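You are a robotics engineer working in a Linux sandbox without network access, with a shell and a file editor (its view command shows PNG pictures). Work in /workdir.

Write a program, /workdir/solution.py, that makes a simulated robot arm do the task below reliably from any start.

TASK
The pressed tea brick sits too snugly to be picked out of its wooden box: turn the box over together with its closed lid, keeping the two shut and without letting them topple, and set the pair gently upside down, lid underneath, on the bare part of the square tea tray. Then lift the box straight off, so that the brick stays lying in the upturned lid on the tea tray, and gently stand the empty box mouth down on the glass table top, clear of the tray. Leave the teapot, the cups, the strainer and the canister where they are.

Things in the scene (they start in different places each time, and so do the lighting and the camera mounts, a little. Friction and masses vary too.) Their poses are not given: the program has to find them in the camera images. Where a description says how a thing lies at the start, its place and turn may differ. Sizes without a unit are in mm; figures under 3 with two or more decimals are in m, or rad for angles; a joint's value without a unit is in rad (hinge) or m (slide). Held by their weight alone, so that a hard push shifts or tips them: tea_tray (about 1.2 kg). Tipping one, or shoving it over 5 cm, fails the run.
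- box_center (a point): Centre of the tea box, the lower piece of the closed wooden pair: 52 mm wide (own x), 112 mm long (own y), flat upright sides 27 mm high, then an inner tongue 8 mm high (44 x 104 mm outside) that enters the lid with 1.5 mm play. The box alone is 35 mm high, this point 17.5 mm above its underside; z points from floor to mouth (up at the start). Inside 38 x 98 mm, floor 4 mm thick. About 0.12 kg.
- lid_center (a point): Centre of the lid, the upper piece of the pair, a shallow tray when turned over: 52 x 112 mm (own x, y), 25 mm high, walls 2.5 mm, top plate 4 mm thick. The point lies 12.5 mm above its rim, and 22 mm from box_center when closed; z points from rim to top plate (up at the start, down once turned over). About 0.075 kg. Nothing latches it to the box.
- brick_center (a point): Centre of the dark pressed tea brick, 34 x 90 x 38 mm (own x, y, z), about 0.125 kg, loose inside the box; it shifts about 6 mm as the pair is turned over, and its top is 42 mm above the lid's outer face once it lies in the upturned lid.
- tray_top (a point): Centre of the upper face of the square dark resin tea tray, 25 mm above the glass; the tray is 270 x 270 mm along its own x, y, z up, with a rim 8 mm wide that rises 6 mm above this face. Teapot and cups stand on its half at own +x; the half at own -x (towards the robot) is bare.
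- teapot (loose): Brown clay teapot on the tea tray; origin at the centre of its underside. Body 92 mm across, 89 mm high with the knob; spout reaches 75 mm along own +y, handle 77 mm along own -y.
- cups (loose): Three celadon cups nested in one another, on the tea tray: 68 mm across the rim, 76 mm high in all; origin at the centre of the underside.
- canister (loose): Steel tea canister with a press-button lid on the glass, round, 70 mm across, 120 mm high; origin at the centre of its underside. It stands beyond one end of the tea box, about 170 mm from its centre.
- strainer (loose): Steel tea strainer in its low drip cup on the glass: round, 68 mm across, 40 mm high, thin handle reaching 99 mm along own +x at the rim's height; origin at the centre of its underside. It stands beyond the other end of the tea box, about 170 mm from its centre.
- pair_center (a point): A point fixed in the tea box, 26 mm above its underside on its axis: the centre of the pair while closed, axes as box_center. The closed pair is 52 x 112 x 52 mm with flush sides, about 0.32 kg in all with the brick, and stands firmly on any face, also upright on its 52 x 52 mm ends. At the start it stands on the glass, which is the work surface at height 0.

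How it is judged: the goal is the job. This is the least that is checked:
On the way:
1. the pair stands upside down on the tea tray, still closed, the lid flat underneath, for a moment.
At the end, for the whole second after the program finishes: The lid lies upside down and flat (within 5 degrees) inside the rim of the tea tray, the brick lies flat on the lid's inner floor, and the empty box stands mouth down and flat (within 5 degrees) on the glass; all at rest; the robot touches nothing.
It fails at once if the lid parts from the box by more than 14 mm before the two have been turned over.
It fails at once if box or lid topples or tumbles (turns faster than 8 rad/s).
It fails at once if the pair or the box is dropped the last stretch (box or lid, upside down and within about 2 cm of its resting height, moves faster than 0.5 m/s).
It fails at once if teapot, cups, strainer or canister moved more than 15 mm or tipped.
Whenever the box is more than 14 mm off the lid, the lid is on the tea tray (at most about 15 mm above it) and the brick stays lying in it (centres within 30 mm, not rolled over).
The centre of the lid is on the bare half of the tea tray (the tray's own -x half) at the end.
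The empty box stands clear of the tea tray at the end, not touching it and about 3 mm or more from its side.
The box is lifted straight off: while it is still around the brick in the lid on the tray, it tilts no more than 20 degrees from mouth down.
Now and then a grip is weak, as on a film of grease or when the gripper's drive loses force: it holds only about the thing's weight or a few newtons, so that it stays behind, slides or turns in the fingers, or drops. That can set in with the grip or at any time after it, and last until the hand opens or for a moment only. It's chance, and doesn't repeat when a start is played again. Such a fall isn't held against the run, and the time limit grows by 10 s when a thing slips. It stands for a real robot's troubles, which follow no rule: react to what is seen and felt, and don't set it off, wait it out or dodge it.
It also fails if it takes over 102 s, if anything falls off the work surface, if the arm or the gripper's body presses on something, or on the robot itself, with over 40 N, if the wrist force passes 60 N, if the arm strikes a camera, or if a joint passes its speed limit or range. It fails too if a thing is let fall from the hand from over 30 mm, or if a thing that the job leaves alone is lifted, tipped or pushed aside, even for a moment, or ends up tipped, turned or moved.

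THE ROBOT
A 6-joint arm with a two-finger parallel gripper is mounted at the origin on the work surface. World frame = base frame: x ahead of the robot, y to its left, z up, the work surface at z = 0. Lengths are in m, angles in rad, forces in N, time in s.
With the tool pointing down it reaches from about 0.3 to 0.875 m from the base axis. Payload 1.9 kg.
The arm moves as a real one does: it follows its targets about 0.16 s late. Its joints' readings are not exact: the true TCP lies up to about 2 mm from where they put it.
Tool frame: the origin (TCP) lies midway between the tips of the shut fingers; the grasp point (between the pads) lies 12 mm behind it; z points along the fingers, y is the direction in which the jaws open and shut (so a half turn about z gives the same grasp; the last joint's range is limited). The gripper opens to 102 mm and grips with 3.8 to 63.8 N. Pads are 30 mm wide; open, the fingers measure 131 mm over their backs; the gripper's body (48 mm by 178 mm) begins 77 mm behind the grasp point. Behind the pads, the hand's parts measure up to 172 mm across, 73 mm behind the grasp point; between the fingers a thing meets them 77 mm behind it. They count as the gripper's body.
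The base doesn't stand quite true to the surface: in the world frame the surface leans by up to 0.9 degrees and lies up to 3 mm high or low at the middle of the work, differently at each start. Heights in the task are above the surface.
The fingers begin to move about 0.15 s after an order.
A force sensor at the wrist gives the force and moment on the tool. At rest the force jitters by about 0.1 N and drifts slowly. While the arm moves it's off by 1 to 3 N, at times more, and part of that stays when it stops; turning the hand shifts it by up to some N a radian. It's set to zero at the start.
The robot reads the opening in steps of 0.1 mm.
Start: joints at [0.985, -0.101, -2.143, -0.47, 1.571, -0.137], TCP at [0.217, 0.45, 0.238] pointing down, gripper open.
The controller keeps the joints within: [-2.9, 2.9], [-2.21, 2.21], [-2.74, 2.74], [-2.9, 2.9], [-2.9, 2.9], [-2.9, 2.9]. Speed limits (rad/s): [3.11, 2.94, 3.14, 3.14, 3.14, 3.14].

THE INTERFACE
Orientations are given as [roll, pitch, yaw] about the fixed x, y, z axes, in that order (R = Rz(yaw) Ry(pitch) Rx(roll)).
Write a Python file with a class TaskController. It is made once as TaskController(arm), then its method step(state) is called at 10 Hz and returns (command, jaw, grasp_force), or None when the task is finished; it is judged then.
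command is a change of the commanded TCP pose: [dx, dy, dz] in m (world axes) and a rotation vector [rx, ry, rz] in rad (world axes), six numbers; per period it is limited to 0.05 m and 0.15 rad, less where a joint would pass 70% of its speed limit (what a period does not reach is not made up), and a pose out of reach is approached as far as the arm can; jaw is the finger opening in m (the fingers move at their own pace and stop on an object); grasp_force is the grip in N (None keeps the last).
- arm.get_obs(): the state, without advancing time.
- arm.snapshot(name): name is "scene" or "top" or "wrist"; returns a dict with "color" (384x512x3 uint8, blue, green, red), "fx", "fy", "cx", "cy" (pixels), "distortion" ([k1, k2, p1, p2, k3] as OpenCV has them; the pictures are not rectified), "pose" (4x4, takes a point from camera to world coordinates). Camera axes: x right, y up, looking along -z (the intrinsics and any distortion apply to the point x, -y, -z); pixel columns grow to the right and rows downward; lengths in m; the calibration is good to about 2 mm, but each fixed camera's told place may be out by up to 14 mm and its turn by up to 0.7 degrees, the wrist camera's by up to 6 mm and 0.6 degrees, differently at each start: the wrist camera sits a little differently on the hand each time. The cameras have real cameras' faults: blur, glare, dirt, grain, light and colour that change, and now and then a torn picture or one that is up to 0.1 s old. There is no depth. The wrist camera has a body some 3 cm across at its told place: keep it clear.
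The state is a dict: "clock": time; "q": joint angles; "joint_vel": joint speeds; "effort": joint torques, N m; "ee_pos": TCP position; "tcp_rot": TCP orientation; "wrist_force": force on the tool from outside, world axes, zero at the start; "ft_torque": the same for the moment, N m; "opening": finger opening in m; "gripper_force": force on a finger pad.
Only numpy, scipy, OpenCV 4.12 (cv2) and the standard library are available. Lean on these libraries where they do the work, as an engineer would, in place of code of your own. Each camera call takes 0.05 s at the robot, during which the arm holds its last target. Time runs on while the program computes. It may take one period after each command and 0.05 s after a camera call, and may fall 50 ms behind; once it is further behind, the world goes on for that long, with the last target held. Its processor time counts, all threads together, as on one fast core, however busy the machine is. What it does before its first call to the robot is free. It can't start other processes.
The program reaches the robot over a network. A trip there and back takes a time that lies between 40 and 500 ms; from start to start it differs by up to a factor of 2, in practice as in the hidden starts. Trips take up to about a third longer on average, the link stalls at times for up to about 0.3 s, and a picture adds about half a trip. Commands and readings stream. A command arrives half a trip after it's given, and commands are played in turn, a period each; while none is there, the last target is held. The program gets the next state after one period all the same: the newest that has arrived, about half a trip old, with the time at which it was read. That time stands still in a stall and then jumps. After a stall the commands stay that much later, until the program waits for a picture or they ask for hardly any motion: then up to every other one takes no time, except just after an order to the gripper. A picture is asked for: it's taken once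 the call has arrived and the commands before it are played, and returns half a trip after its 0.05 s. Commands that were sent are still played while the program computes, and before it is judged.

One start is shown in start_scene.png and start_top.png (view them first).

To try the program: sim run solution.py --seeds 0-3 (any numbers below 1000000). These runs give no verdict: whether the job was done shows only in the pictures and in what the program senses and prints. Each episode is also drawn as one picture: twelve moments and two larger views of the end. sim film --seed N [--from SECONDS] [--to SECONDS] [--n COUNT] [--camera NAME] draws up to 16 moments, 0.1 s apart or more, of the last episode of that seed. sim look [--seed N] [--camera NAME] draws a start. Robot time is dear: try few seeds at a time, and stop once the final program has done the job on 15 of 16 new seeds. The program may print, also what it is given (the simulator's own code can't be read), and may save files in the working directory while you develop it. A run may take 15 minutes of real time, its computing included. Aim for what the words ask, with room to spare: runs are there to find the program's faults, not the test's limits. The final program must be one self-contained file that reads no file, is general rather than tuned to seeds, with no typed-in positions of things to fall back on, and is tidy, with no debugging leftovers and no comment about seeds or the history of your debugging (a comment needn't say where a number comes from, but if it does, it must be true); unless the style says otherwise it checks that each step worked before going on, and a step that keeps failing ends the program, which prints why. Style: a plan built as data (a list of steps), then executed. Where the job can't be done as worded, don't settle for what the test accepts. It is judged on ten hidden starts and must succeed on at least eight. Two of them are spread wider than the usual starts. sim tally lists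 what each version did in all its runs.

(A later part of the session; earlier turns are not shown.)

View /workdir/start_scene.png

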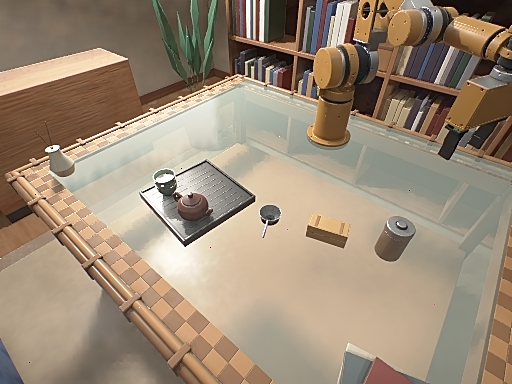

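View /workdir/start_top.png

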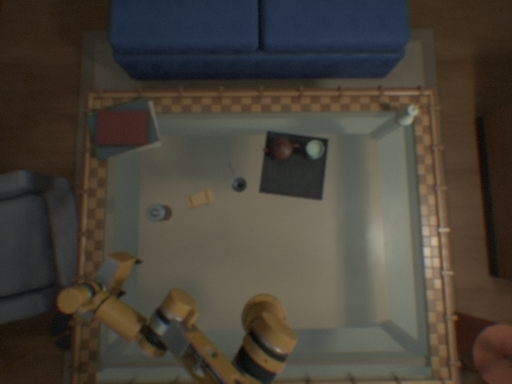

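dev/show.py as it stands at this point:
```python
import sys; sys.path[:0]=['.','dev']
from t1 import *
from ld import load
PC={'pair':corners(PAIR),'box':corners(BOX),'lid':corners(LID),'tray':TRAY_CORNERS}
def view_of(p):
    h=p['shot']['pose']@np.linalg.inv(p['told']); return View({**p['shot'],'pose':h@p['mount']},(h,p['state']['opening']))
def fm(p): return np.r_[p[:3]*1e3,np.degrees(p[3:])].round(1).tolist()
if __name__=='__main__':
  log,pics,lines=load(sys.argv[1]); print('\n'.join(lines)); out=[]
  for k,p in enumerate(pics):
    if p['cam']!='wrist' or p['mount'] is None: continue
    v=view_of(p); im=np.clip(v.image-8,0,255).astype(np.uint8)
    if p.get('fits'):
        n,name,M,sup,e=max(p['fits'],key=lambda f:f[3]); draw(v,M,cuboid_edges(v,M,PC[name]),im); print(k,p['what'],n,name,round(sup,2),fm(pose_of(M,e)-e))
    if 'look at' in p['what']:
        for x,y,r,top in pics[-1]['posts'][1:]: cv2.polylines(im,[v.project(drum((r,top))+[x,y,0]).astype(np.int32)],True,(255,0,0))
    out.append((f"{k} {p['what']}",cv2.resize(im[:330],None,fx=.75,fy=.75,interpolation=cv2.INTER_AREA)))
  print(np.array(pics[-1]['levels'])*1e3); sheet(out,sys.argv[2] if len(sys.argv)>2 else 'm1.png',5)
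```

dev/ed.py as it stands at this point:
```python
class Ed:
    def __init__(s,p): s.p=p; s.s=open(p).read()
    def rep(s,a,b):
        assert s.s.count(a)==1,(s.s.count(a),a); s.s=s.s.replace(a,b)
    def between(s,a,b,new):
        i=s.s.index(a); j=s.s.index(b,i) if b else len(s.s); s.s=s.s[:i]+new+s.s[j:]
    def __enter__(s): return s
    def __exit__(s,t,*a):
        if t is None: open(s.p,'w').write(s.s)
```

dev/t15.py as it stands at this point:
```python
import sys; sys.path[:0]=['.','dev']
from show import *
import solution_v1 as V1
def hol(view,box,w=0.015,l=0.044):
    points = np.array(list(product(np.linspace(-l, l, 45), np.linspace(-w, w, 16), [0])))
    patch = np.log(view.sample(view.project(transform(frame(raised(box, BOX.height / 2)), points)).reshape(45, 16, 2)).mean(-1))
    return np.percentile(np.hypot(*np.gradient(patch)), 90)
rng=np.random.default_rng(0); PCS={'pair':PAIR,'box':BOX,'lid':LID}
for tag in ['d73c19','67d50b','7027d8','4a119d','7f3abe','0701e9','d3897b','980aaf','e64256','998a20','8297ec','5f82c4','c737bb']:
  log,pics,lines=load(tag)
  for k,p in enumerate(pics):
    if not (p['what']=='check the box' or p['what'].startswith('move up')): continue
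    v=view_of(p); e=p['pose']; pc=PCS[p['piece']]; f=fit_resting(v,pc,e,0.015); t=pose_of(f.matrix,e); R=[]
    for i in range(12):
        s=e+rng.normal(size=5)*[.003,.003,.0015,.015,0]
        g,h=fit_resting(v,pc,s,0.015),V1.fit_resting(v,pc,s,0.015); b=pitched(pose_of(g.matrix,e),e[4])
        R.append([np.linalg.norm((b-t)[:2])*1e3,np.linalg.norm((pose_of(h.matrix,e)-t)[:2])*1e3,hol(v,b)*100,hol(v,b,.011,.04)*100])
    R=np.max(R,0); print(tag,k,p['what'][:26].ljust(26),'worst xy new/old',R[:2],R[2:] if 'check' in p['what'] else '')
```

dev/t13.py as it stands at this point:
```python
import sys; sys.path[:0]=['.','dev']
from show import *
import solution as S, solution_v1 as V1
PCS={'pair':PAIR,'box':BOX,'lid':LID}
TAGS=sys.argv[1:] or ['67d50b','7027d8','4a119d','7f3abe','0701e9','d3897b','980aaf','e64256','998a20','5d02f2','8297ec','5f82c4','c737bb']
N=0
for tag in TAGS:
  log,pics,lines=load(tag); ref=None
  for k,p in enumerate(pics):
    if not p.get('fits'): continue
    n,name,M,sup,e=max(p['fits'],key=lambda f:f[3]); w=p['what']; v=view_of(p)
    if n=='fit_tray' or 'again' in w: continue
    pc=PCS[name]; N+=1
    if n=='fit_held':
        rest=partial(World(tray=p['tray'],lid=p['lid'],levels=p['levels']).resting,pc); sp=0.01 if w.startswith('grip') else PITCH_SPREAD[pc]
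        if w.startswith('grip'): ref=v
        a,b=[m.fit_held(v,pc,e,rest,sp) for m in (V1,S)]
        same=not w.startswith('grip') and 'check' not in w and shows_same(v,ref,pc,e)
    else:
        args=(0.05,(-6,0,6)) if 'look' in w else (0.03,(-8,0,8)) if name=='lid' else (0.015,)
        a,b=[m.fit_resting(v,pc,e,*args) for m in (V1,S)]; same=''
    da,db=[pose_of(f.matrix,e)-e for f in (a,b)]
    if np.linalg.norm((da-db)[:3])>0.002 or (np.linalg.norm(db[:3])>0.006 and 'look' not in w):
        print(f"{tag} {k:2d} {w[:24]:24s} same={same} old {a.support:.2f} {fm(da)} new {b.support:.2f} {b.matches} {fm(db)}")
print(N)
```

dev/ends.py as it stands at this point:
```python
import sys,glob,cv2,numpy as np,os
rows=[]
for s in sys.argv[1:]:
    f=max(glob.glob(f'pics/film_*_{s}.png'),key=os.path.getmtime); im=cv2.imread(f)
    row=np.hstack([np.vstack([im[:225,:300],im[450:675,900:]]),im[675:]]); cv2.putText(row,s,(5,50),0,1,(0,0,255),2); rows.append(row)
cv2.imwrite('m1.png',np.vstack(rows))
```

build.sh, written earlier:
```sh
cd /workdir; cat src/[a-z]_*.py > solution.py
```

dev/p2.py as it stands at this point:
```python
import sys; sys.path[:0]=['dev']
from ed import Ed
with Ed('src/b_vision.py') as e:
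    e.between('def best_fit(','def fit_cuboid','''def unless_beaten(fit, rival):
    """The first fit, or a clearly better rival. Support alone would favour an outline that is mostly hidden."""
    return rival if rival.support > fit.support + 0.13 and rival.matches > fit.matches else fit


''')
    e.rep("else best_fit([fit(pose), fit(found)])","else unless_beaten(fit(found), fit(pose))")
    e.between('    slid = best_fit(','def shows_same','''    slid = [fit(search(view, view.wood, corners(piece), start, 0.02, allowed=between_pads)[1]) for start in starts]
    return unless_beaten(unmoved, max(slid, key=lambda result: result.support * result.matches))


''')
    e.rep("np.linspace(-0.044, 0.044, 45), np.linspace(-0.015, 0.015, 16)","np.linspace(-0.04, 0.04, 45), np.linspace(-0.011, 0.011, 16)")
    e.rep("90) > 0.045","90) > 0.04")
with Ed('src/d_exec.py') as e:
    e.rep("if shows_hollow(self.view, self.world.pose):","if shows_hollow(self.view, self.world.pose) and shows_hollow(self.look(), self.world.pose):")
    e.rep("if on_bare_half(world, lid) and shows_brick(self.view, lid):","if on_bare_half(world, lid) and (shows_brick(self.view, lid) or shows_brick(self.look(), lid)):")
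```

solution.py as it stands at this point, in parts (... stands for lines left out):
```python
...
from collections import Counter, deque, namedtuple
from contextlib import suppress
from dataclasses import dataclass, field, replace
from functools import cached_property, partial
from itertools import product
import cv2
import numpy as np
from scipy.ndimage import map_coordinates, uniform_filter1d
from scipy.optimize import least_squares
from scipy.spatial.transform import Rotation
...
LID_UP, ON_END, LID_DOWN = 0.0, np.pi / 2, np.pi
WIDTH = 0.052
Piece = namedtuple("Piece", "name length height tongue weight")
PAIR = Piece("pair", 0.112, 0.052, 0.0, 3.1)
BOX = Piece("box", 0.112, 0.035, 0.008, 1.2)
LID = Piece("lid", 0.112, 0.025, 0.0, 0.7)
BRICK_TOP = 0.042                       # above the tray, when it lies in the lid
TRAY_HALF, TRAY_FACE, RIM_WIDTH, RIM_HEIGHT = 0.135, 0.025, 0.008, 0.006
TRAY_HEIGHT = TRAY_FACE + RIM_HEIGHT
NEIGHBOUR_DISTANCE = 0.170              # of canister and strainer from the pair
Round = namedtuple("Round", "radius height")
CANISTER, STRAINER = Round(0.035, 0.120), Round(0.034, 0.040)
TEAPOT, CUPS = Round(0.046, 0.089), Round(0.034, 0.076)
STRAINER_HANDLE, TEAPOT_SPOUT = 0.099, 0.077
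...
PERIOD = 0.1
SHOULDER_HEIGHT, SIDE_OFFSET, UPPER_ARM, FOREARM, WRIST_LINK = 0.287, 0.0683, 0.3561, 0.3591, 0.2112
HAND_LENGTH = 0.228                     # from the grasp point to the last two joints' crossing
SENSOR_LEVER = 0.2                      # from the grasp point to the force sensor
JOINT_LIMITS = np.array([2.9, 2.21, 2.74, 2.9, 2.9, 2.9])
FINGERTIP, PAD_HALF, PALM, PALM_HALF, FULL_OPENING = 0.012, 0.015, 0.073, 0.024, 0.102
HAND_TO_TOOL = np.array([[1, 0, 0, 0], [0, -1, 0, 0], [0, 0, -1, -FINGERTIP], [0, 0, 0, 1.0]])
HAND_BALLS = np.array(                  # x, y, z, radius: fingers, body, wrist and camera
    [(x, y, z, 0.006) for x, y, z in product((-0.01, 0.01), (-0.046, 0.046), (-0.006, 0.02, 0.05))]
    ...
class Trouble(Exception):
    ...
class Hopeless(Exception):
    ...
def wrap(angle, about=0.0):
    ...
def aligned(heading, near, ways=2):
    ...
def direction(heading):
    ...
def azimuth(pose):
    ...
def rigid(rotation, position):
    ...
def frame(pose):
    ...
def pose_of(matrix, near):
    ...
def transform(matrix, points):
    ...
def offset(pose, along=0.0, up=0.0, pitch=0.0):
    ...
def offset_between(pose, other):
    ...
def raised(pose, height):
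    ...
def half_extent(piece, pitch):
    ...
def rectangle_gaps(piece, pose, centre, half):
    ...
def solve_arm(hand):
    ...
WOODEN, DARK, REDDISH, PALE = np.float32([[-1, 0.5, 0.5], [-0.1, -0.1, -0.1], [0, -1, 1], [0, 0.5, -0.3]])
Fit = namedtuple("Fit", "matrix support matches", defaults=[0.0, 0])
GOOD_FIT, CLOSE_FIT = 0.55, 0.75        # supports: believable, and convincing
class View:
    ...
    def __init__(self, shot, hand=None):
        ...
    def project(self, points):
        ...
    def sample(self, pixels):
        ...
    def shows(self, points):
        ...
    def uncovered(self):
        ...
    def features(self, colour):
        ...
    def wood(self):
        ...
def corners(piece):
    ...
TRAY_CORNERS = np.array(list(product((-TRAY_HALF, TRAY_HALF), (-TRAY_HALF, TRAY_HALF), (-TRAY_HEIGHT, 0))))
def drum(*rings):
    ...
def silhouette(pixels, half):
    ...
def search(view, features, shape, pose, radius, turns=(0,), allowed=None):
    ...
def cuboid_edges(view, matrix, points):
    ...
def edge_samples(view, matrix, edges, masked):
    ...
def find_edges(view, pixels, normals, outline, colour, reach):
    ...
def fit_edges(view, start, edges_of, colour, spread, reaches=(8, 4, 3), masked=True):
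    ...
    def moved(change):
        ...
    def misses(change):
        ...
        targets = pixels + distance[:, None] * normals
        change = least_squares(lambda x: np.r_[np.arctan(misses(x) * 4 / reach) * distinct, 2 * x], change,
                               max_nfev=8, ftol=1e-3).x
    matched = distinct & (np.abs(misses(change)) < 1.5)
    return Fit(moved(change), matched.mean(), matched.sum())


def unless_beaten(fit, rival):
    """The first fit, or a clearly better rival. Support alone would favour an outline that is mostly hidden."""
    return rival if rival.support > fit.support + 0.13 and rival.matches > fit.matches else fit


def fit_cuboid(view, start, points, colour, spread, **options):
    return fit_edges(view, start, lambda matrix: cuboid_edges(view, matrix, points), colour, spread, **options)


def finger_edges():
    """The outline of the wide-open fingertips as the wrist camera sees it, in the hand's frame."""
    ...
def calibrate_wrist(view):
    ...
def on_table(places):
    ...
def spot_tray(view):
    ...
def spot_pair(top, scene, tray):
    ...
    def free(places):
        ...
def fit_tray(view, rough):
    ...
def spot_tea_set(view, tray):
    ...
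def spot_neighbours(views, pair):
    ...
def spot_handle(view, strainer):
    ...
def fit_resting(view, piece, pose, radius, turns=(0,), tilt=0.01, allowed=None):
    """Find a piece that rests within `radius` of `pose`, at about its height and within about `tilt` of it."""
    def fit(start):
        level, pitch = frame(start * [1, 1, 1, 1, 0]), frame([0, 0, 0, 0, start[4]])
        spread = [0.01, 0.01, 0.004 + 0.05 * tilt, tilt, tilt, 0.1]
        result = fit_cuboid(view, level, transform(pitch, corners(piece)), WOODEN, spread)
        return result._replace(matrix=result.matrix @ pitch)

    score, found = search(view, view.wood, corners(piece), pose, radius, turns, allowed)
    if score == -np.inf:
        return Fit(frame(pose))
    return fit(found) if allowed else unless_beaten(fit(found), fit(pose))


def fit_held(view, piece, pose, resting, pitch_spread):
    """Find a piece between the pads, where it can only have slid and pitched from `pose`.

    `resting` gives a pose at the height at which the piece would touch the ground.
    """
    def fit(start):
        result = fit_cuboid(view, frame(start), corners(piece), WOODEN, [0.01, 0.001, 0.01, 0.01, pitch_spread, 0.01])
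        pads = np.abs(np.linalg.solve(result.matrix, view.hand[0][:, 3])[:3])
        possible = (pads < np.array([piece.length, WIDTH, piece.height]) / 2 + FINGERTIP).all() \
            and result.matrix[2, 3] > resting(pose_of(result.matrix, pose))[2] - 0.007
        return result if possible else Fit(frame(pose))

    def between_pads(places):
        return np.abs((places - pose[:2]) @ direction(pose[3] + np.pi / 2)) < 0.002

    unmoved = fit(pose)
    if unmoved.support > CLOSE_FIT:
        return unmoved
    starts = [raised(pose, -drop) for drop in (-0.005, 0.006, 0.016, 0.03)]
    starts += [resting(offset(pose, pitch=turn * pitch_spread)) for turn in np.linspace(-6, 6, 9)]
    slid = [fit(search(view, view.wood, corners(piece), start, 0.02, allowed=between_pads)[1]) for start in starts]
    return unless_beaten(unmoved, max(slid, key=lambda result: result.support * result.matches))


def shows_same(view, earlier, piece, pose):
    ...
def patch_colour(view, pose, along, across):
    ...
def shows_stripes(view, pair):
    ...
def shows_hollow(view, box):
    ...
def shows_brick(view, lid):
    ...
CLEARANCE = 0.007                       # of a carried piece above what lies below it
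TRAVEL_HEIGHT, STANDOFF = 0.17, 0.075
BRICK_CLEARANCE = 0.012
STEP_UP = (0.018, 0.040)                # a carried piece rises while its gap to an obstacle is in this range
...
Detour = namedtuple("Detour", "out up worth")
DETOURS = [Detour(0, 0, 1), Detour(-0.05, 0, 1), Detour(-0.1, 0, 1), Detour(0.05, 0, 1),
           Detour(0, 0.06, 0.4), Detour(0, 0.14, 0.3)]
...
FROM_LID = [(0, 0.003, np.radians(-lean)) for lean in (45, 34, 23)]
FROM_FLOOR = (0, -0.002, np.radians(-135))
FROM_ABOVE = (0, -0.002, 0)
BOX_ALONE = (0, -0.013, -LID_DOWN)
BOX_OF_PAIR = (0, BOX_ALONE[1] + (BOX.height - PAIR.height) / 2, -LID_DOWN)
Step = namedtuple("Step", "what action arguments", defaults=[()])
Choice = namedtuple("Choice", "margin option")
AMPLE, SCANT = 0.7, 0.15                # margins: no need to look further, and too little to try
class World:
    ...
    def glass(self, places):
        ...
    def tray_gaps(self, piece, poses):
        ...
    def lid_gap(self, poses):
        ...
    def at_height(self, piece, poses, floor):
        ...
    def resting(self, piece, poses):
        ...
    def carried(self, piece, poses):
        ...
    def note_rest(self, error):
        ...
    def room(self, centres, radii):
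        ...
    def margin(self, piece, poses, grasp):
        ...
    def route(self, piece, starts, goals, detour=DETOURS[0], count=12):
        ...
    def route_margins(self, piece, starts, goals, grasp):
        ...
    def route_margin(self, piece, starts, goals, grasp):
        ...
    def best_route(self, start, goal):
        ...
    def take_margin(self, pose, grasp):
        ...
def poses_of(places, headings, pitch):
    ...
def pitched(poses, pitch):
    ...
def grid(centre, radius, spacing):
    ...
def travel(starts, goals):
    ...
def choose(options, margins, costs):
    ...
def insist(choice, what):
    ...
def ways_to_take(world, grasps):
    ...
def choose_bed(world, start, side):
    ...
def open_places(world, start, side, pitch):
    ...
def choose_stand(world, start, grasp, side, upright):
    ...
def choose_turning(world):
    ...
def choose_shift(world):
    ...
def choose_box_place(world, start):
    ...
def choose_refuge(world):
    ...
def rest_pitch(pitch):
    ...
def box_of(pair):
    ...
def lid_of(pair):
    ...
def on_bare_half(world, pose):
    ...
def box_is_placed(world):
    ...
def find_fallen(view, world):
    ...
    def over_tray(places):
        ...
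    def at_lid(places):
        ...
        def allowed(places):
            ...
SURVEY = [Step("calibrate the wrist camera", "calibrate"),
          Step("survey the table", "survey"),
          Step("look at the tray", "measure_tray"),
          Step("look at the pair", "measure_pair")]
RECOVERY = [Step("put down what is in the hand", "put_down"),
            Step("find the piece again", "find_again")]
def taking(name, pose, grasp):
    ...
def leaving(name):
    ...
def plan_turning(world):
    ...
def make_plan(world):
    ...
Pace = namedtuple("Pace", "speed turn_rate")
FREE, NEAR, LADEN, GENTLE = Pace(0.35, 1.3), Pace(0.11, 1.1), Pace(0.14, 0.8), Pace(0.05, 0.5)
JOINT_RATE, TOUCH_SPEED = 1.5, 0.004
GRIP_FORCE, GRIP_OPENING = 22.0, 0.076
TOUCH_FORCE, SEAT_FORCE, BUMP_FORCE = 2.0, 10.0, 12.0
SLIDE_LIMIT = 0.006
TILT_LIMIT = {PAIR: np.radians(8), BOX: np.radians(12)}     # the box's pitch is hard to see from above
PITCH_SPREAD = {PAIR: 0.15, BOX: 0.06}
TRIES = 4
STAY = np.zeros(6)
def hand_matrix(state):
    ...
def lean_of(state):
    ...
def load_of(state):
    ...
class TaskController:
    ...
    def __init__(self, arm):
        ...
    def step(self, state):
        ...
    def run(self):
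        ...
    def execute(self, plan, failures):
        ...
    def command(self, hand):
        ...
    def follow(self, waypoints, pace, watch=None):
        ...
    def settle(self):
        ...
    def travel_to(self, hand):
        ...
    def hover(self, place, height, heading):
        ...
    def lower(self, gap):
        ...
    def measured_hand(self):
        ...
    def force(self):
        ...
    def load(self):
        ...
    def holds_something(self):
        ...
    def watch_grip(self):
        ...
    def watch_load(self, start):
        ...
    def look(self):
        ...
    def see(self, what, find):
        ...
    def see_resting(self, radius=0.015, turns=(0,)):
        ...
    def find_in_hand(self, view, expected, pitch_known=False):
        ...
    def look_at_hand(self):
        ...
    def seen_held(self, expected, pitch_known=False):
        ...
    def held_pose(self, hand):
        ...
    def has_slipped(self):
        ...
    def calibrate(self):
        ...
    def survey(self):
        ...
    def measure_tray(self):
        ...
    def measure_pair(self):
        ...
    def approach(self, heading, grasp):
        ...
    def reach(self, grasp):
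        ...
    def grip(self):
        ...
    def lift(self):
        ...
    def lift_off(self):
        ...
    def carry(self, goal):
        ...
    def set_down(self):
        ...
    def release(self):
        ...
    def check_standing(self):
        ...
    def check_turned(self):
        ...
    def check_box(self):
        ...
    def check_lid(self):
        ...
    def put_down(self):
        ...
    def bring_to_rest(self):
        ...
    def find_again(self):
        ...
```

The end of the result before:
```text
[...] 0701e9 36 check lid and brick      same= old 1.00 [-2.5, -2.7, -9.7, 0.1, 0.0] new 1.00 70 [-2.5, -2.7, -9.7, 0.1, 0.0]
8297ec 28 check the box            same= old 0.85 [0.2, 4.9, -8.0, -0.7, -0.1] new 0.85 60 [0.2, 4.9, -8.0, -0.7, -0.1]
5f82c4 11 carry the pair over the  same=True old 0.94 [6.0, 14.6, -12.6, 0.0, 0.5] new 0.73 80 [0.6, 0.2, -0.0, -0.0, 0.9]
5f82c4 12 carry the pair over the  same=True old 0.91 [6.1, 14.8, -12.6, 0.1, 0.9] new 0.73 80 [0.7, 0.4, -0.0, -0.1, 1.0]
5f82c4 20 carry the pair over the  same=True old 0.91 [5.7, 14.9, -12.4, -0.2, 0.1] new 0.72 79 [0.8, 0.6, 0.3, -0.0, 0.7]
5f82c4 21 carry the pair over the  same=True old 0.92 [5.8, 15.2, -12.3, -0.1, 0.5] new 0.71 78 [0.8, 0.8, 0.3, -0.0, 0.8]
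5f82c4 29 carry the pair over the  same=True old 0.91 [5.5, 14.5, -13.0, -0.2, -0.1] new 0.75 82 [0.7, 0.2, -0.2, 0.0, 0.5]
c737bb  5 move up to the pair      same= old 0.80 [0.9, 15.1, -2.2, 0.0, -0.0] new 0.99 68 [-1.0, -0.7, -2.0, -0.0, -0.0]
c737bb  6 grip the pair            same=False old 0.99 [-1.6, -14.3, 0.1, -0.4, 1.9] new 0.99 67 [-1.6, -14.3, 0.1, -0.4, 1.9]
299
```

```bash
cd /workdir && cat > dev/t16.py <<'E'
import sys; sys.path[:0]=['.','dev']
from show import *
import solution as S
rng=np.random.default_rng(0); PCS={'pair':PAIR,'box':BOX,'lid':LID}
ub=S.unless_beaten
for tag,k in [('4a119d',11),('7f3abe',23),('c737bb',5),('7f3abe',5),('7f3abe',28)]:
    log,pics,lines=load(tag); p=pics[k]; v=view_of(p); e=p['pose']; pc=PCS[p['piece']]; print(tag,k); seen=set()
    def rec(a,b):
        r=[(round(float(f.support),2),int(f.matches),fm(pose_of(f.matrix,e)-e)[:3]) for f in (a,b)]
        print('  ',r, 'rival' if ub(a,b) is b else ''); return ub(a,b)
    S.unless_beaten=rec
    for i in range(10): S.fit_resting(v,pc,e+rng.normal(size=5)*[.003,.003,.0015,.015,0],0.015)
E
python3 dev/t16.py
```

```text
4a119d 11
   [(0.79, 74, [-0.3, -2.0, 0.7]), (0.79, 74, [-0.3, -2.0, 0.6])] 
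   [(0.78, 73, [-0.3, -2.0, 0.8]), (0.75, 73, [-0.7, 2.4, -0.2])] 
   [(0.8, 75, [-0.4, -1.8, 0.1]), (0.8, 75, [-0.4, -1.8, 0.1])] 
   [(0.79, 74, [-0.3, -1.9, 0.5]), (0.79, 74, [-0.4, -1.9, 0.5])] 
   [(0.8, 75, [-0.4, -1.9, 0.4]), (0.74, 73, [-0.7, 2.7, -0.5])] 
   [(0.8, 75, [-0.4, -1.9, 0.4]), (0.8, 75, [-0.4, -1.9, 0.4])] 
   [(0.79, 74, [-0.3, -1.9, 0.5]), (0.79, 74, [-0.3, -1.9, 0.5])] 
   [(0.79, 74, [-0.3, -1.9, 0.5]), (0.79, 74, [-0.3, -1.9, 0.5])] 
   [(0.79, 74, [-0.3, -2.0, 0.8]), (0.79, 78, [-1.1, 7.5, 0.4])] 
   [(0.78, 73, [-0.3, -2.1, 0.8]), (0.78, 77, [-1.1, 7.5, 0.5])] 
7f3abe 23
   [(0.86, 75, [-1.7, -2.9, -1.7]), (0.86, 75, [-1.7, -2.9, -1.7])] 
   [(0.86, 75, [-1.7, -2.8, -1.6]), (0.87, 76, [-1.7, -2.8, -1.6])] 
   [(0.88, 77, [-1.7, -2.8, -1.4]), (0.87, 76, [-1.7, -2.9, -1.4])] 
   [(0.87, 76, [-1.7, -2.9, -1.5]), (0.99, 69, [-1.2, 3.3, -1.9])] 
   [(0.87, 76, [-1.7, -2.9, -1.6]), (0.87, 76, [-1.7, -2.8, -1.6])] 
   [(0.87, 76, [-1.7, -2.9, -1.6]), (0.87, 76, [-1.7, -2.8, -1.6])] 
   [(0.86, 75, [-1.7, -2.8, -1.8]), (0.86, 75, [-1.7, -2.8, -1.8])] 
   [(0.87, 76, [-1.7, -2.8, -1.4]), (0.87, 76, [-1.7, -2.8, -1.5])] 
   [(0.86, 75, [-1.7, -2.9, -1.8]), (0.99, 69, [-1.2, 3.3, -2.1])] 
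   [(0.86, 75, [-1.7, -2.9, -1.8]), (0.86, 75, [-1.7, -2.8, -1.9])] 
c737bb 5
   [(0.83, 55, [0.9, 15.0, -2.1]), (0.94, 67, [-0.7, 2.1, -1.9])] 
   [(0.94, 67, [-0.7, 2.2, -1.8]), (0.94, 66, [-1.0, -0.4, -1.8])] 
   [(0.83, 55, [0.9, 15.0, -2.2]), (0.99, 69, [-1.0, -0.6, -2.0])] rival
   [(0.8, 53, [0.9, 15.4, -1.9]), (0.94, 67, [-0.7, 2.2, -1.8])] rival
   [(0.83, 55, [0.9, 15.1, -2.1]), (0.94, 67, [-0.7, 2.1, -1.9])] 
   [(0.94, 67, [-0.7, 2.2, -1.8]), (0.94, 66, [-1.0, -0.5, -2.0])] 
   [(0.8, 53, [0.9, 15.3, -2.0]), (0.94, 67, [-0.7, 2.1, -1.9])] rival
   [(0.83, 55, [0.9, 15.3, -1.8]), (0.94, 67, [-0.7, 2.3, -1.6])] 
   [(0.8, 53, [0.9, 15.3, -2.1]), (0.94, 67, [-0.7, 2.2, -1.9])] rival
   [(0.94, 67, [-0.7, 2.1, -1.9]), (0.94, 66, [-1.0, -0.5, -2.0])] 
7f3abe 5
   [(0.94, 83, [2.6, -0.0, -1.1]), (0.94, 83, [2.6, 0.0, -1.1])] 
   [(0.94, 83, [2.6, 0.1, -1.0]), (0.92, 81, [2.6, 0.0, -1.1])] 
   [(0.94, 83, [2.6, 0.0, -1.0]), (0.94, 83, [2.6, 0.0, -1.0])] 
   [(0.93, 82, [2.7, -0.1, -1.2]), (0.93, 82, [2.6, -0.1, -1.2])] 
   [(0.93, 68, [2.5, 2.7, 1.3]), (0.93, 82, [2.7, 0.1, -0.6])] 
   [(0.95, 84, [2.6, 0.1, -0.7]), (0.85, 75, [2.6, 0.1, 0.4])] 
   [(0.94, 83, [2.7, 0.1, -0.8]), (0.95, 84, [2.6, 0.1, -0.8])] 
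   [(0.93, 68, [2.5, 2.8, 1.4]), (0.85, 75, [2.6, 0.2, 0.4])] 
   [(0.93, 68, [2.5, 2.8, 1.4]), (0.92, 81, [2.3, -0.1, -1.3])] 
   [(0.94, 83, [2.6, 0.0, -1.0]), (0.94, 83, [2.7, -0.0, -1.1])] 
7f3abe 28
   [(0.74, 54, [2.7, 6.4, -3.0]), (0.45, 34, [-3.0, -3.4, -3.7])] 
   [(0.78, 59, [2.7, 6.4, -3.1]), (0.59, 43, [-1.0, 7.0, -10.9])] 
   [(0.78, 60, [2.6, 6.4, -3.0]), (0.79, 58, [2.7, 6.5, -3.1])] 
   [(0.77, 59, [2.6, 6.4, -3.0]), (0.9, 69, [2.4, 2.9, -3.4])] 
   [(0.77, 59, [2.6, 6.4, -3.0]), (0.71, 55, [1.7, -4.5, -2.1])] 
   [(0.77, 59, [2.6, 6.4, -2.8]), (0.88, 68, [2.4, 3.0, -3.5])] 
   [(0.86, 66, [2.4, 3.0, -3.0]), (0.44, 35, [-4.1, -5.8, 1.6])] 
   [(0.78, 59, [2.7, 6.4, -3.3]), (0.44, 34, [-3.5, -4.5, -1.4])] 
   [(0.83, 64, [2.4, 2.9, -3.0]), (0.84, 65, [2.4, 2.9, -3.1])] 
   [(0.83, 64, [2.3, 2.9, -2.8]), (0.84, 65, [2.3, 2.8, -2.7])]
```

```bash
cd /workdir && cat > dev/p3.py <<'E'
import sys; sys.path[:0]=['dev']
from ed import Ed
with Ed('src/b_vision.py') as e:
    e.between('def unless_beaten(','def fit_cuboid','''def unless_beaten(fit, rival, lead):
    """The first fit, unless the rival leads in support and also in matches, which a mostly hidden outline lacks."""
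    return rival if rival.support > fit.support + lead and rival.matches > fit.matches else fit


''')
    e.rep("unless_beaten(fit(found), fit(pose))","unless_beaten(fit(found), fit(pose), 0.06)")
    e.rep("result.support * result.matches))","result.support * result.matches), 0.15)")
E
python3 dev/p3.py && sh dev/build.sh && python3 dev/t15.py | grep -v "\[0\.[0-9 ]* 0\.[0-9 ]*\]"; python3 dev/t13.py | grep -v "5d02f2\|d3897b\|8297ec" | cut -c1-150; awk 'length>130{print FILENAME": "FNR": "length}' solution.py; diff dev/solution_v1.py solution.py
```

```text
4a119d 21 move up to the turned pair worst xy new/old [3.6 3.6] 
7f3abe 5 move up to the pair        worst xy new/old [2.5 2.5] 
8297ec 23 move up to the box         worst xy new/old [1.45 1.45] 
5f82c4 39 check the box              worst xy new/old [3.38 3.38] [1.04 0.86]
c737bb 5 move up to the pair        worst xy new/old [ 2.99 15.92] 
4a119d  7 put down what is in the  same=False old 0.88 [1.1, -6.4, -20.8, -0.1, -27.5] new 0.86 54 [0.2, -3.4, -25.7, -0.4, -30.7]
4a119d  8 put down what is in the  same=False old 0.87 [0.2, -3.3, -25.6, -0.4, -30.9] new 0.87 55 [0.2, -3.3, -25.6, -0.4, -30.9]
4a119d 16 grip the upright pair    same=False old 0.91 [-0.5, -1.8, -7.1, -0.4, -0.2] new 0.91 99 [-0.5, -1.8, -7.1, -0.4, -0.2]
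4a119d 26 check the box            same= old 0.99 [-2.0, -2.3, -5.7, 0.4, 0.0] new 0.99 72 [-2.0, -2.3, -5.7, 0.4, 0.0]
7f3abe  6 grip the pair            same=False old 0.78 [-0.3, -5.8, -2.9, 0.2, 0.0] new 0.78 49 [-0.3, -5.8, -2.9, 0.2, 0.0]
7f3abe 28 check the box            same= old 0.78 [2.6, 6.4, -2.7, -0.2, -0.0] new 0.90 69 [2.4, 2.8, -3.6, -0.2, -0.0]
0701e9 20 carry the pair over the  same=False old 0.87 [0.1, 11.9, -39.2, -0.6, -3.9] new 0.78 65 [-0.0, 11.9, -38.7, -0.3, -4.6]
0701e9 21 carry the pair over the  same=False old 0.82 [0.2, 12.8, -39.0, -0.5, -5.4] new 0.82 68 [0.2, 12.8, -39.0, -0.5, -5.4]
0701e9 36 check lid and brick      same= old 1.00 [-2.5, -2.7, -9.7, 0.1, 0.0] new 1.00 70 [-2.5, -2.7, -9.7, 0.1, 0.0]
980aaf 13 put down what is in the  same=False old 0.72 [0.8, -0.9, -19.6, -0.1, 18.2] new 0.72 84 [0.8, -0.9, -19.6, -0.1, 18.2]
980aaf 14 put down what is in the  same=False old 0.73 [0.8, -1.0, -19.6, -0.1, 18.0] new 0.73 85 [0.8, -1.0, -19.6, -0.1, 18.0]
5f82c4 11 carry the pair over the  same=True old 0.94 [6.0, 14.6, -12.6, 0.0, 0.5] new 0.73 80 [0.6, 0.2, -0.0, -0.0, 0.9]
5f82c4 12 carry the pair over the  same=True old 0.91 [6.1, 14.8, -12.6, 0.1, 0.9] new 0.73 80 [0.7, 0.4, -0.0, -0.1, 1.0]
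5f82c4 15 put down what is in the  same=True old 0.90 [4.1, 9.3, 13.4, 0.1, 2.8] new 0.90 63 [4.1, 9.3, 13.4, 0.1, 2.8]
5f82c4 16 put down what is in the  same=True old 0.90 [3.4, 7.0, 12.7, -0.0, -0.2] new 0.89 62 [4.0, 9.2, 13.5, 0.1, 2.5]
5f82c4 20 carry the pair over the  same=True old 0.91 [5.7, 14.9, -12.4, -0.2, 0.1] new 0.72 79 [0.8, 0.6, 0.3, -0.0, 0.7]
5f82c4 21 carry the pair over the  same=True old 0.92 [5.8, 15.2, -12.3, -0.1, 0.5] new 0.71 78 [0.8, 0.8, 0.3, -0.0, 0.8]
5f82c4 24 put down what is in the  same=True old 0.96 [3.7, 7.9, 12.8, -0.2, 0.9] new 0.96 65 [3.7, 7.9, 12.8, -0.2, 0.9]
5f82c4 25 put down what is in the  same=True old 0.94 [3.9, 9.3, 13.3, -0.1, 2.5] new 0.94 65 [3.9, 9.3, 13.3, -0.1, 2.5]
5f82c4 29 carry the pair over the  same=True old 0.91 [5.5, 14.5, -13.0, -0.2, -0.1] new 0.75 82 [0.7, 0.2, -0.2, 0.0, 0.5]
c737bb  5 move up to the pair      same= old 0.80 [0.9, 15.1, -2.2, 0.0, -0.0] new 0.99 68 [-1.0, -0.7, -2.0, -0.0, -0.0]
c737bb  6 grip the pair            same=False old 0.99 [-1.6, -14.3, 0.1, -0.4, 1.9] new 0.99 67 [-1.6, -14.3, 0.1, -0.4, 1.9]
c737bb  7 put down what is in the  same=True old 1.00 [0.1, -3.2, -6.9, 0.2, 0.3] new 1.00 68 [0.1, -3.2, -6.9, 0.2, 0.3]
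c737bb  8 put down what is in the  same=True old 0.97 [0.2, -3.0, -7.0, 0.2, -0.1] new 0.97 64 [0.2, -3.0, -7.0, 0.2, -0.1]
299
169,170c169,170
< Fit = namedtuple("Fit", "matrix support")
< GOOD_FIT, CLOSE_FIT = 0.55, 0.75        # supports: believable, and beyond doubt
---
> Fit = namedtuple("Fit", "matrix support matches", defaults=[0.0, 0])
> GOOD_FIT, CLOSE_FIT = 0.55, 0.75        # supports: believable, and convincing
247c247,248
<     mask = cv2.fillConvexPoly(np.zeros((2 * half + 1,) * 2, np.uint8), hull.astype(np.int32), 255, cv2.LINE_AA, 4) / np.float32(255)
---
>     blank = np.zeros((2 * half + 1,) * 2, np.uint8)
>     mask = cv2.fillConvexPoly(blank, hull.astype(np.int32), 255, cv2.LINE_AA, 4) / np.float32(255)
341,342c342,343
<     `spread` is the expected error of `start` along and about its own axes. The support is the share
<     of the edges that was found where the result puts them.
---
>     `spread` is the expected error of `start` along and about its own axes. The matches are the edge
>     points found where the result puts them, and the support is their share of all visible ones.
355c356
<             return Fit(start, 0.0)
---
>             return Fit(start)
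361c362,368
<     return Fit(moved(change), float(np.mean(distinct & (np.abs(misses(change)) < 1.5))))
---
>     matched = distinct & (np.abs(misses(change)) < 1.5)
>     return Fit(moved(change), matched.mean(), matched.sum())
> 
> 
> def unless_beaten(fit, rival, lead):
>     """The first fit, unless the rival leads in support and also in matches, which a mostly hidden outline lacks."""
>     return rival if rival.support > fit.support + lead and rival.matches > fit.matches else fit
382c389
<     return Fit(np.linalg.inv(fit.matrix) @ hand, fit.support)
---
>     return fit._replace(matrix=np.linalg.inv(fit.matrix) @ hand)
457c464,470
<     score, pose = search(view, view.wood, corners(piece), pose, radius, turns, allowed)
---
>     def fit(start):
>         level, pitch = frame(start * [1, 1, 1, 1, 0]), frame([0, 0, 0, 0, start[4]])
>         spread = [0.01, 0.01, 0.004 + 0.05 * tilt, tilt, tilt, 0.1]
>         result = fit_cuboid(view, level, transform(pitch, corners(piece)), WOODEN, spread)
>         return result._replace(matrix=result.matrix @ pitch)
> 
>     score, found = search(view, view.wood, corners(piece), pose, radius, turns, allowed)
459,463c472,473
<         return Fit(frame(pose), 0.0)
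<     level, pitched = frame(pose * [1, 1, 1, 1, 0]), frame([0, 0, 0, 0, pose[4]])
<     spread = [0.01, 0.01, 0.004 + 0.05 * tilt, tilt, tilt, 0.1]
<     fit = fit_cuboid(view, level, transform(pitched, corners(piece)), WOODEN, spread)
<     return Fit(fit.matrix @ pitched, fit.support)
---
>         return Fit(frame(pose))
>     return fit(found) if allowed else unless_beaten(fit(found), fit(pose), 0.06)
476c486
<         return result if possible else Fit(frame(pose), 0.0)
---
>         return result if possible else Fit(frame(pose))
486,488c496,505
<     slid = max((fit(search(view, view.wood, corners(piece), start, 0.02, allowed=between_pads)[1]) for start in starts),
<                key=lambda result: result.support)
<     return slid if slid.support > unmoved.support + 0.15 else unmoved
---
>     slid = [fit(search(view, view.wood, corners(piece), start, 0.02, allowed=between_pads)[1]) for start in starts]
>     return unless_beaten(unmoved, max(slid, key=lambda result: result.support * result.matches), 0.15)
> 
> 
> def shows_same(view, earlier, piece, pose):
>     """Whether two wrist pictures have the same edges where a held piece is, at `pose` in the first."""
>     hull = cv2.convexHull(view.project(transform(frame(pose), corners(piece))).astype(np.int32))
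>     region = cv2.dilate(cv2.fillConvexPoly(np.zeros(view.image.shape[:2], np.uint8), hull, 1), np.ones((9, 9))) > 0
>     now, then = (picture.wood[region, :2].ravel() for picture in (view, earlier))
>     return now @ then > 0.72 * np.linalg.norm(now) * np.linalg.norm(then)
507c524
<     points = np.array(list(product(np.linspace(-0.044, 0.044, 45), np.linspace(-0.015, 0.015, 16), [0])))
---
>     points = np.array(list(product(np.linspace(-0.04, 0.04, 45), np.linspace(-0.011, 0.011, 16), [0])))
509c526
<     return np.percentile(np.hypot(*np.gradient(patch)), 90) > 0.045
---
>     return np.percentile(np.hypot(*np.gradient(patch)), 90) > 0.04
529c546,547
< DETOURS = [Detour(0, 0, 1), Detour(-0.05, 0, 1), Detour(-0.1, 0, 1), Detour(0.05, 0, 1), Detour(0, 0.06, 0.4), Detour(0, 0.14, 0.3)]
---
> DETOURS = [Detour(0, 0, 1), Detour(-0.05, 0, 1), Detour(-0.1, 0, 1), Detour(0.05, 0, 1),
>            Detour(0, 0.06, 0.4), Detour(0, 0.14, 0.3)]
939a958
>         self.grip_view = None                   # the wrist picture when the fingers last closed
1037c1056
<         start, free = self.hand, self.force()[2]
---
>         start, free = self.hand, min(self.force()[2], 0)        # an upward force is a contact already
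1106,1109c1125,1130
<     def see_held(self, pitch_known=False):
<         """The held piece's pose, and the hand's."""
<         hand = pose_of(self.look().hand[0], self.hand)
<         expected = self.held_pose(hand)
---
>     def look_at_hand(self):
>         """Take a picture with the wrist camera; returns the hand's pose at that moment."""
>         return pose_of(self.look().hand[0], self.hand)
> 
>     def seen_held(self, expected, pitch_known=False):
>         """The held piece's pose in the latest picture."""
1111c1132
<         return pose_of(fit.matrix, expected) if fit.support > GOOD_FIT else expected, hand
---
>         return pose_of(fit.matrix, expected) if fit.support > GOOD_FIT else expected
1121c1142
<             seen, hand = self.see_held()
---
>             hand = self.look_at_hand()
1122a1144,1146
>             if shows_same(self.view, self.grip_view, world.piece, world.pose):
>                 return False
>             seen = self.seen_held(world.pose)
1200a1225,1226
>         hand = self.look_at_hand()
>         self.grip_view = self.view
1202c1228,1230
<         seen, hand = self.see_held(pitch_known=True)
---
>         seen = self.seen_held(self.held_pose(hand), pitch_known=True)
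>         if np.linalg.norm(seen[:3] - world.pose[:3]) > 1.5 * CLEARANCE:
>             raise Trouble("it is not where it was seen before")
1292c1320
<         if shows_hollow(self.view, self.world.pose):
---
>         if shows_hollow(self.view, self.world.pose) and shows_hollow(self.look(), self.world.pose):
1300c1328
<             if on_bare_half(world, lid) and shows_brick(self.view, lid):
---
>             if on_bare_half(world, lid) and (shows_brick(self.view, lid) or shows_brick(self.look(), lid)):
```

```bash
cd /workdir && md5sum solution.py && sim run solution.py --seeds 300-303 && python3 dev/ends.py 300 301 302 303
```

View /workdir/m1.png

```text
d832afc5a974dffed2f87a7b0241a894  solution.py
seed 300: ran (62.41 s, 0.83 s of it while the program computed)
  peaks (forces smoothed over 0.04 s; joint_speed as a share of its limit): {'wrist_N': 15.94, 'joint_speed': 0.45}
  printed:
    25.1 s: could not lift the upright pair: the grip has gone weak
    60.9 s: done
seed 301: ran (51.36 s, 0.93 s of it while the program computed)
  peaks (forces smoothed over 0.04 s; joint_speed as a share of its limit): {'wrist_N': 9.4, 'joint_speed': 0.47}
  printed:
    49.7 s: done
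seed 302: ran (54.36 s, 0.92 s of it while the program computed)
  peaks (forces smoothed over 0.04 s; joint_speed as a share of its limit): {'wrist_N': 13.17, 'joint_speed': 0.47}
  printed:
    52.7 s: done
seed 303: ran (60.47 s, 1.11 s of it while the program computed)
  peaks (forces smoothed over 0.04 s; joint_speed as a share of its limit): {'wrist_N': 6.71, 'joint_speed': 0.47}
  printed:
    24.2 s: could not carry the pair over the tray: its weight has left the hand
    58.9 s: done
seed 300 drawn, picture: /workdir/pics/film_64_300.png
seed 301 drawn, picture: /workdir/pics/film_64_301.png
seed 302 drawn, picture: /workdir/pics/film_64_302.png
seed 303 drawn, picture: /workdir/pics/film_64_303.png
4 run
```

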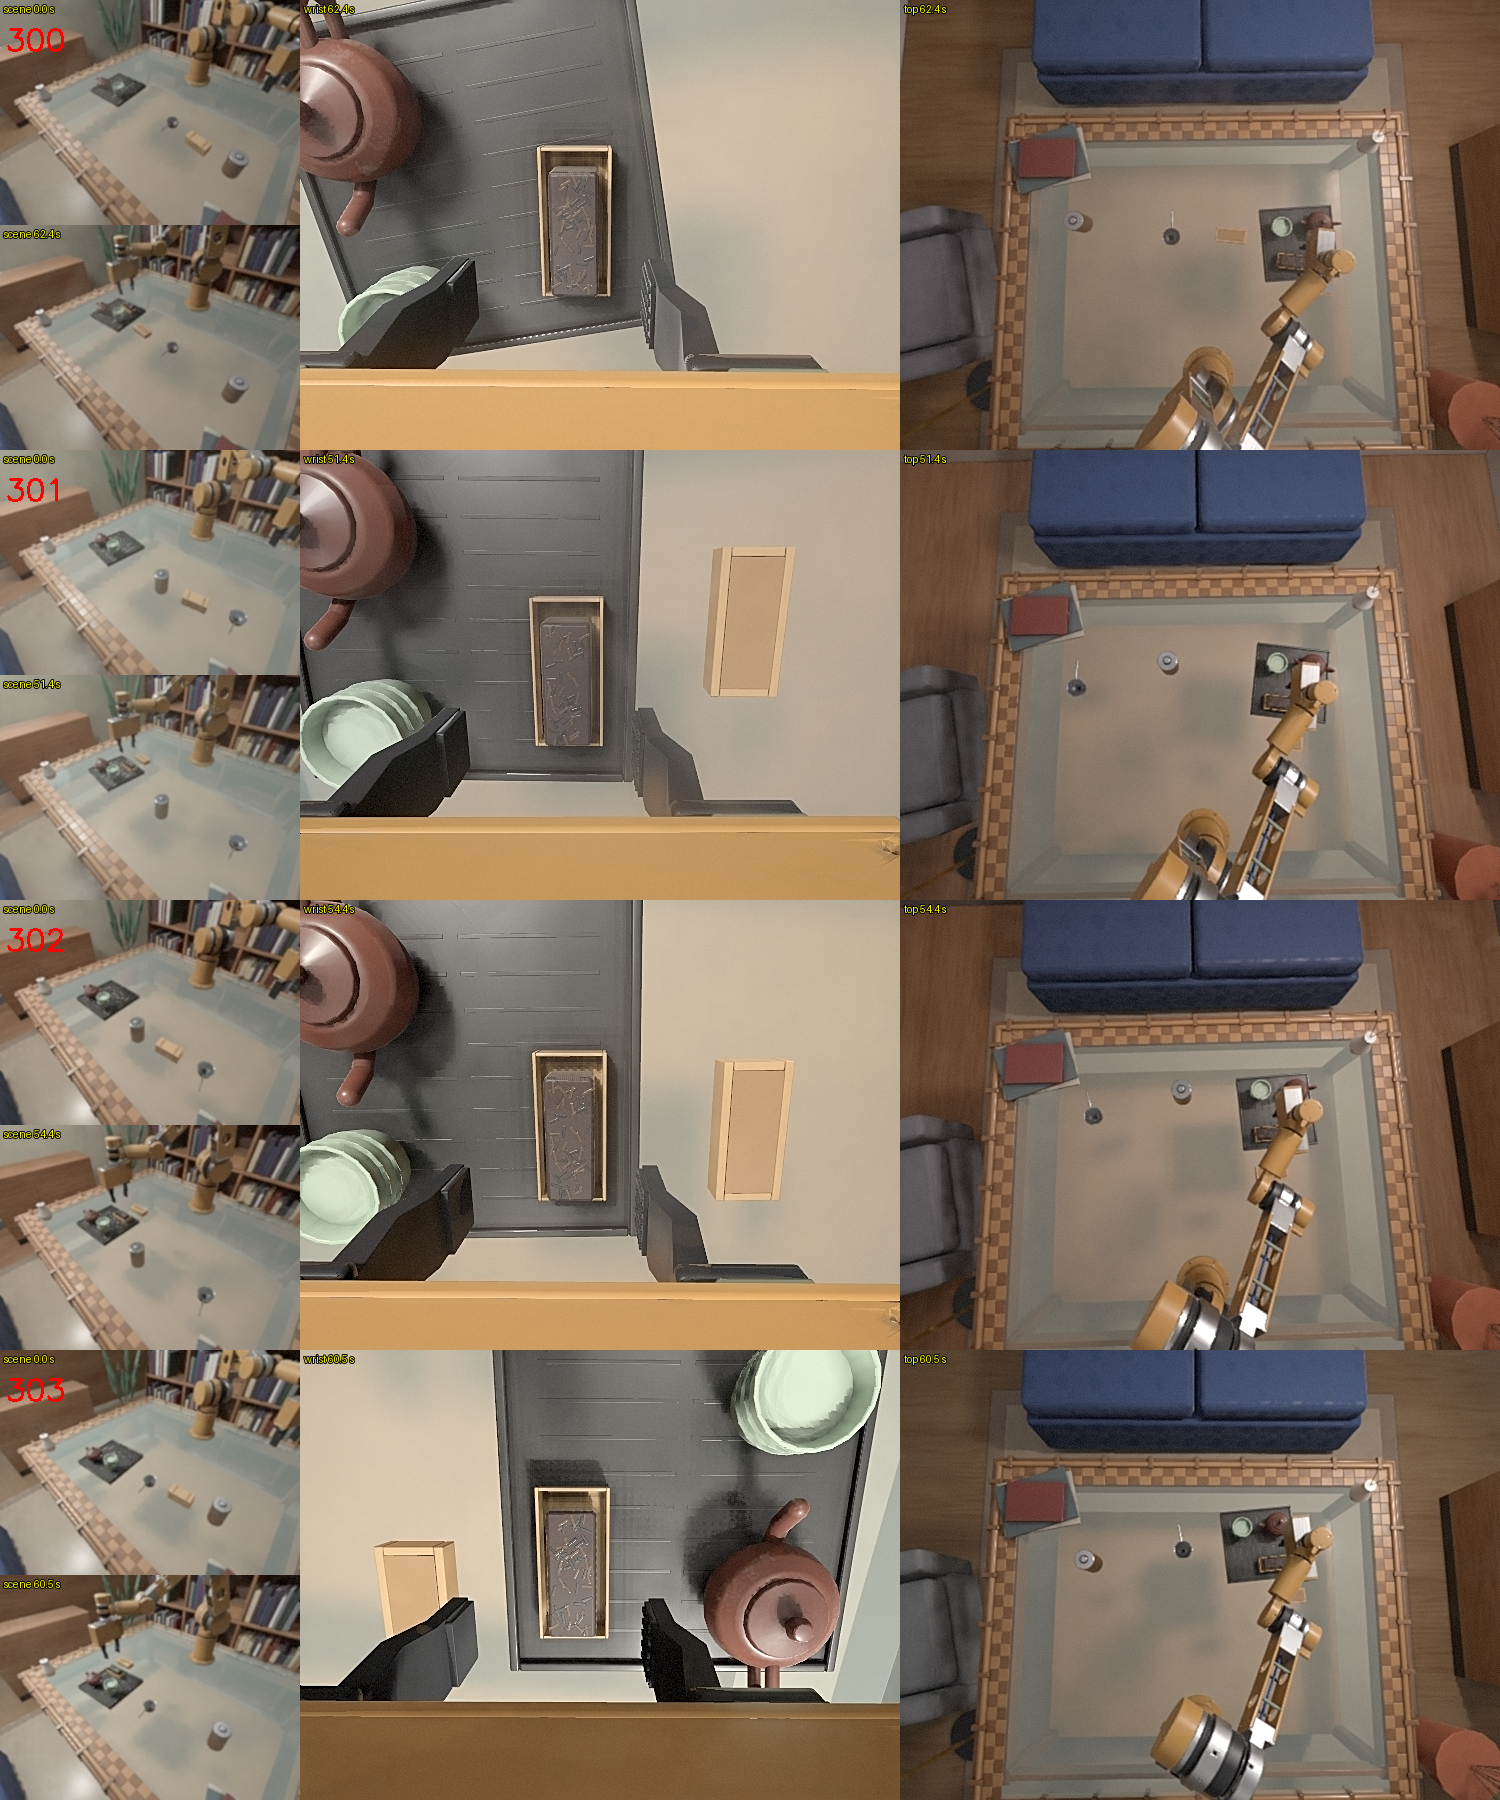

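```bash
cd /workdir && a=$(sim film --seed 303 --from 23 --to 29 --n 16 --camera wrist | sed 's/.*: //'); b=$(sim film --seed 300 --from 24.4 --to 28.6 --n 8 --camera wrist | sed 's/.*: //'); python3 -c "
import cv2,numpy as np,sys
a,b=cv2.imread('$a'),cv2.imread('$b'); b=cv2.resize(b,(a.shape[1],b.shape[0]*a.shape[1]//b.shape[1])); cv2.imwrite('m2.png',np.vstack([a,b]))"
```

View /workdir/m2.png

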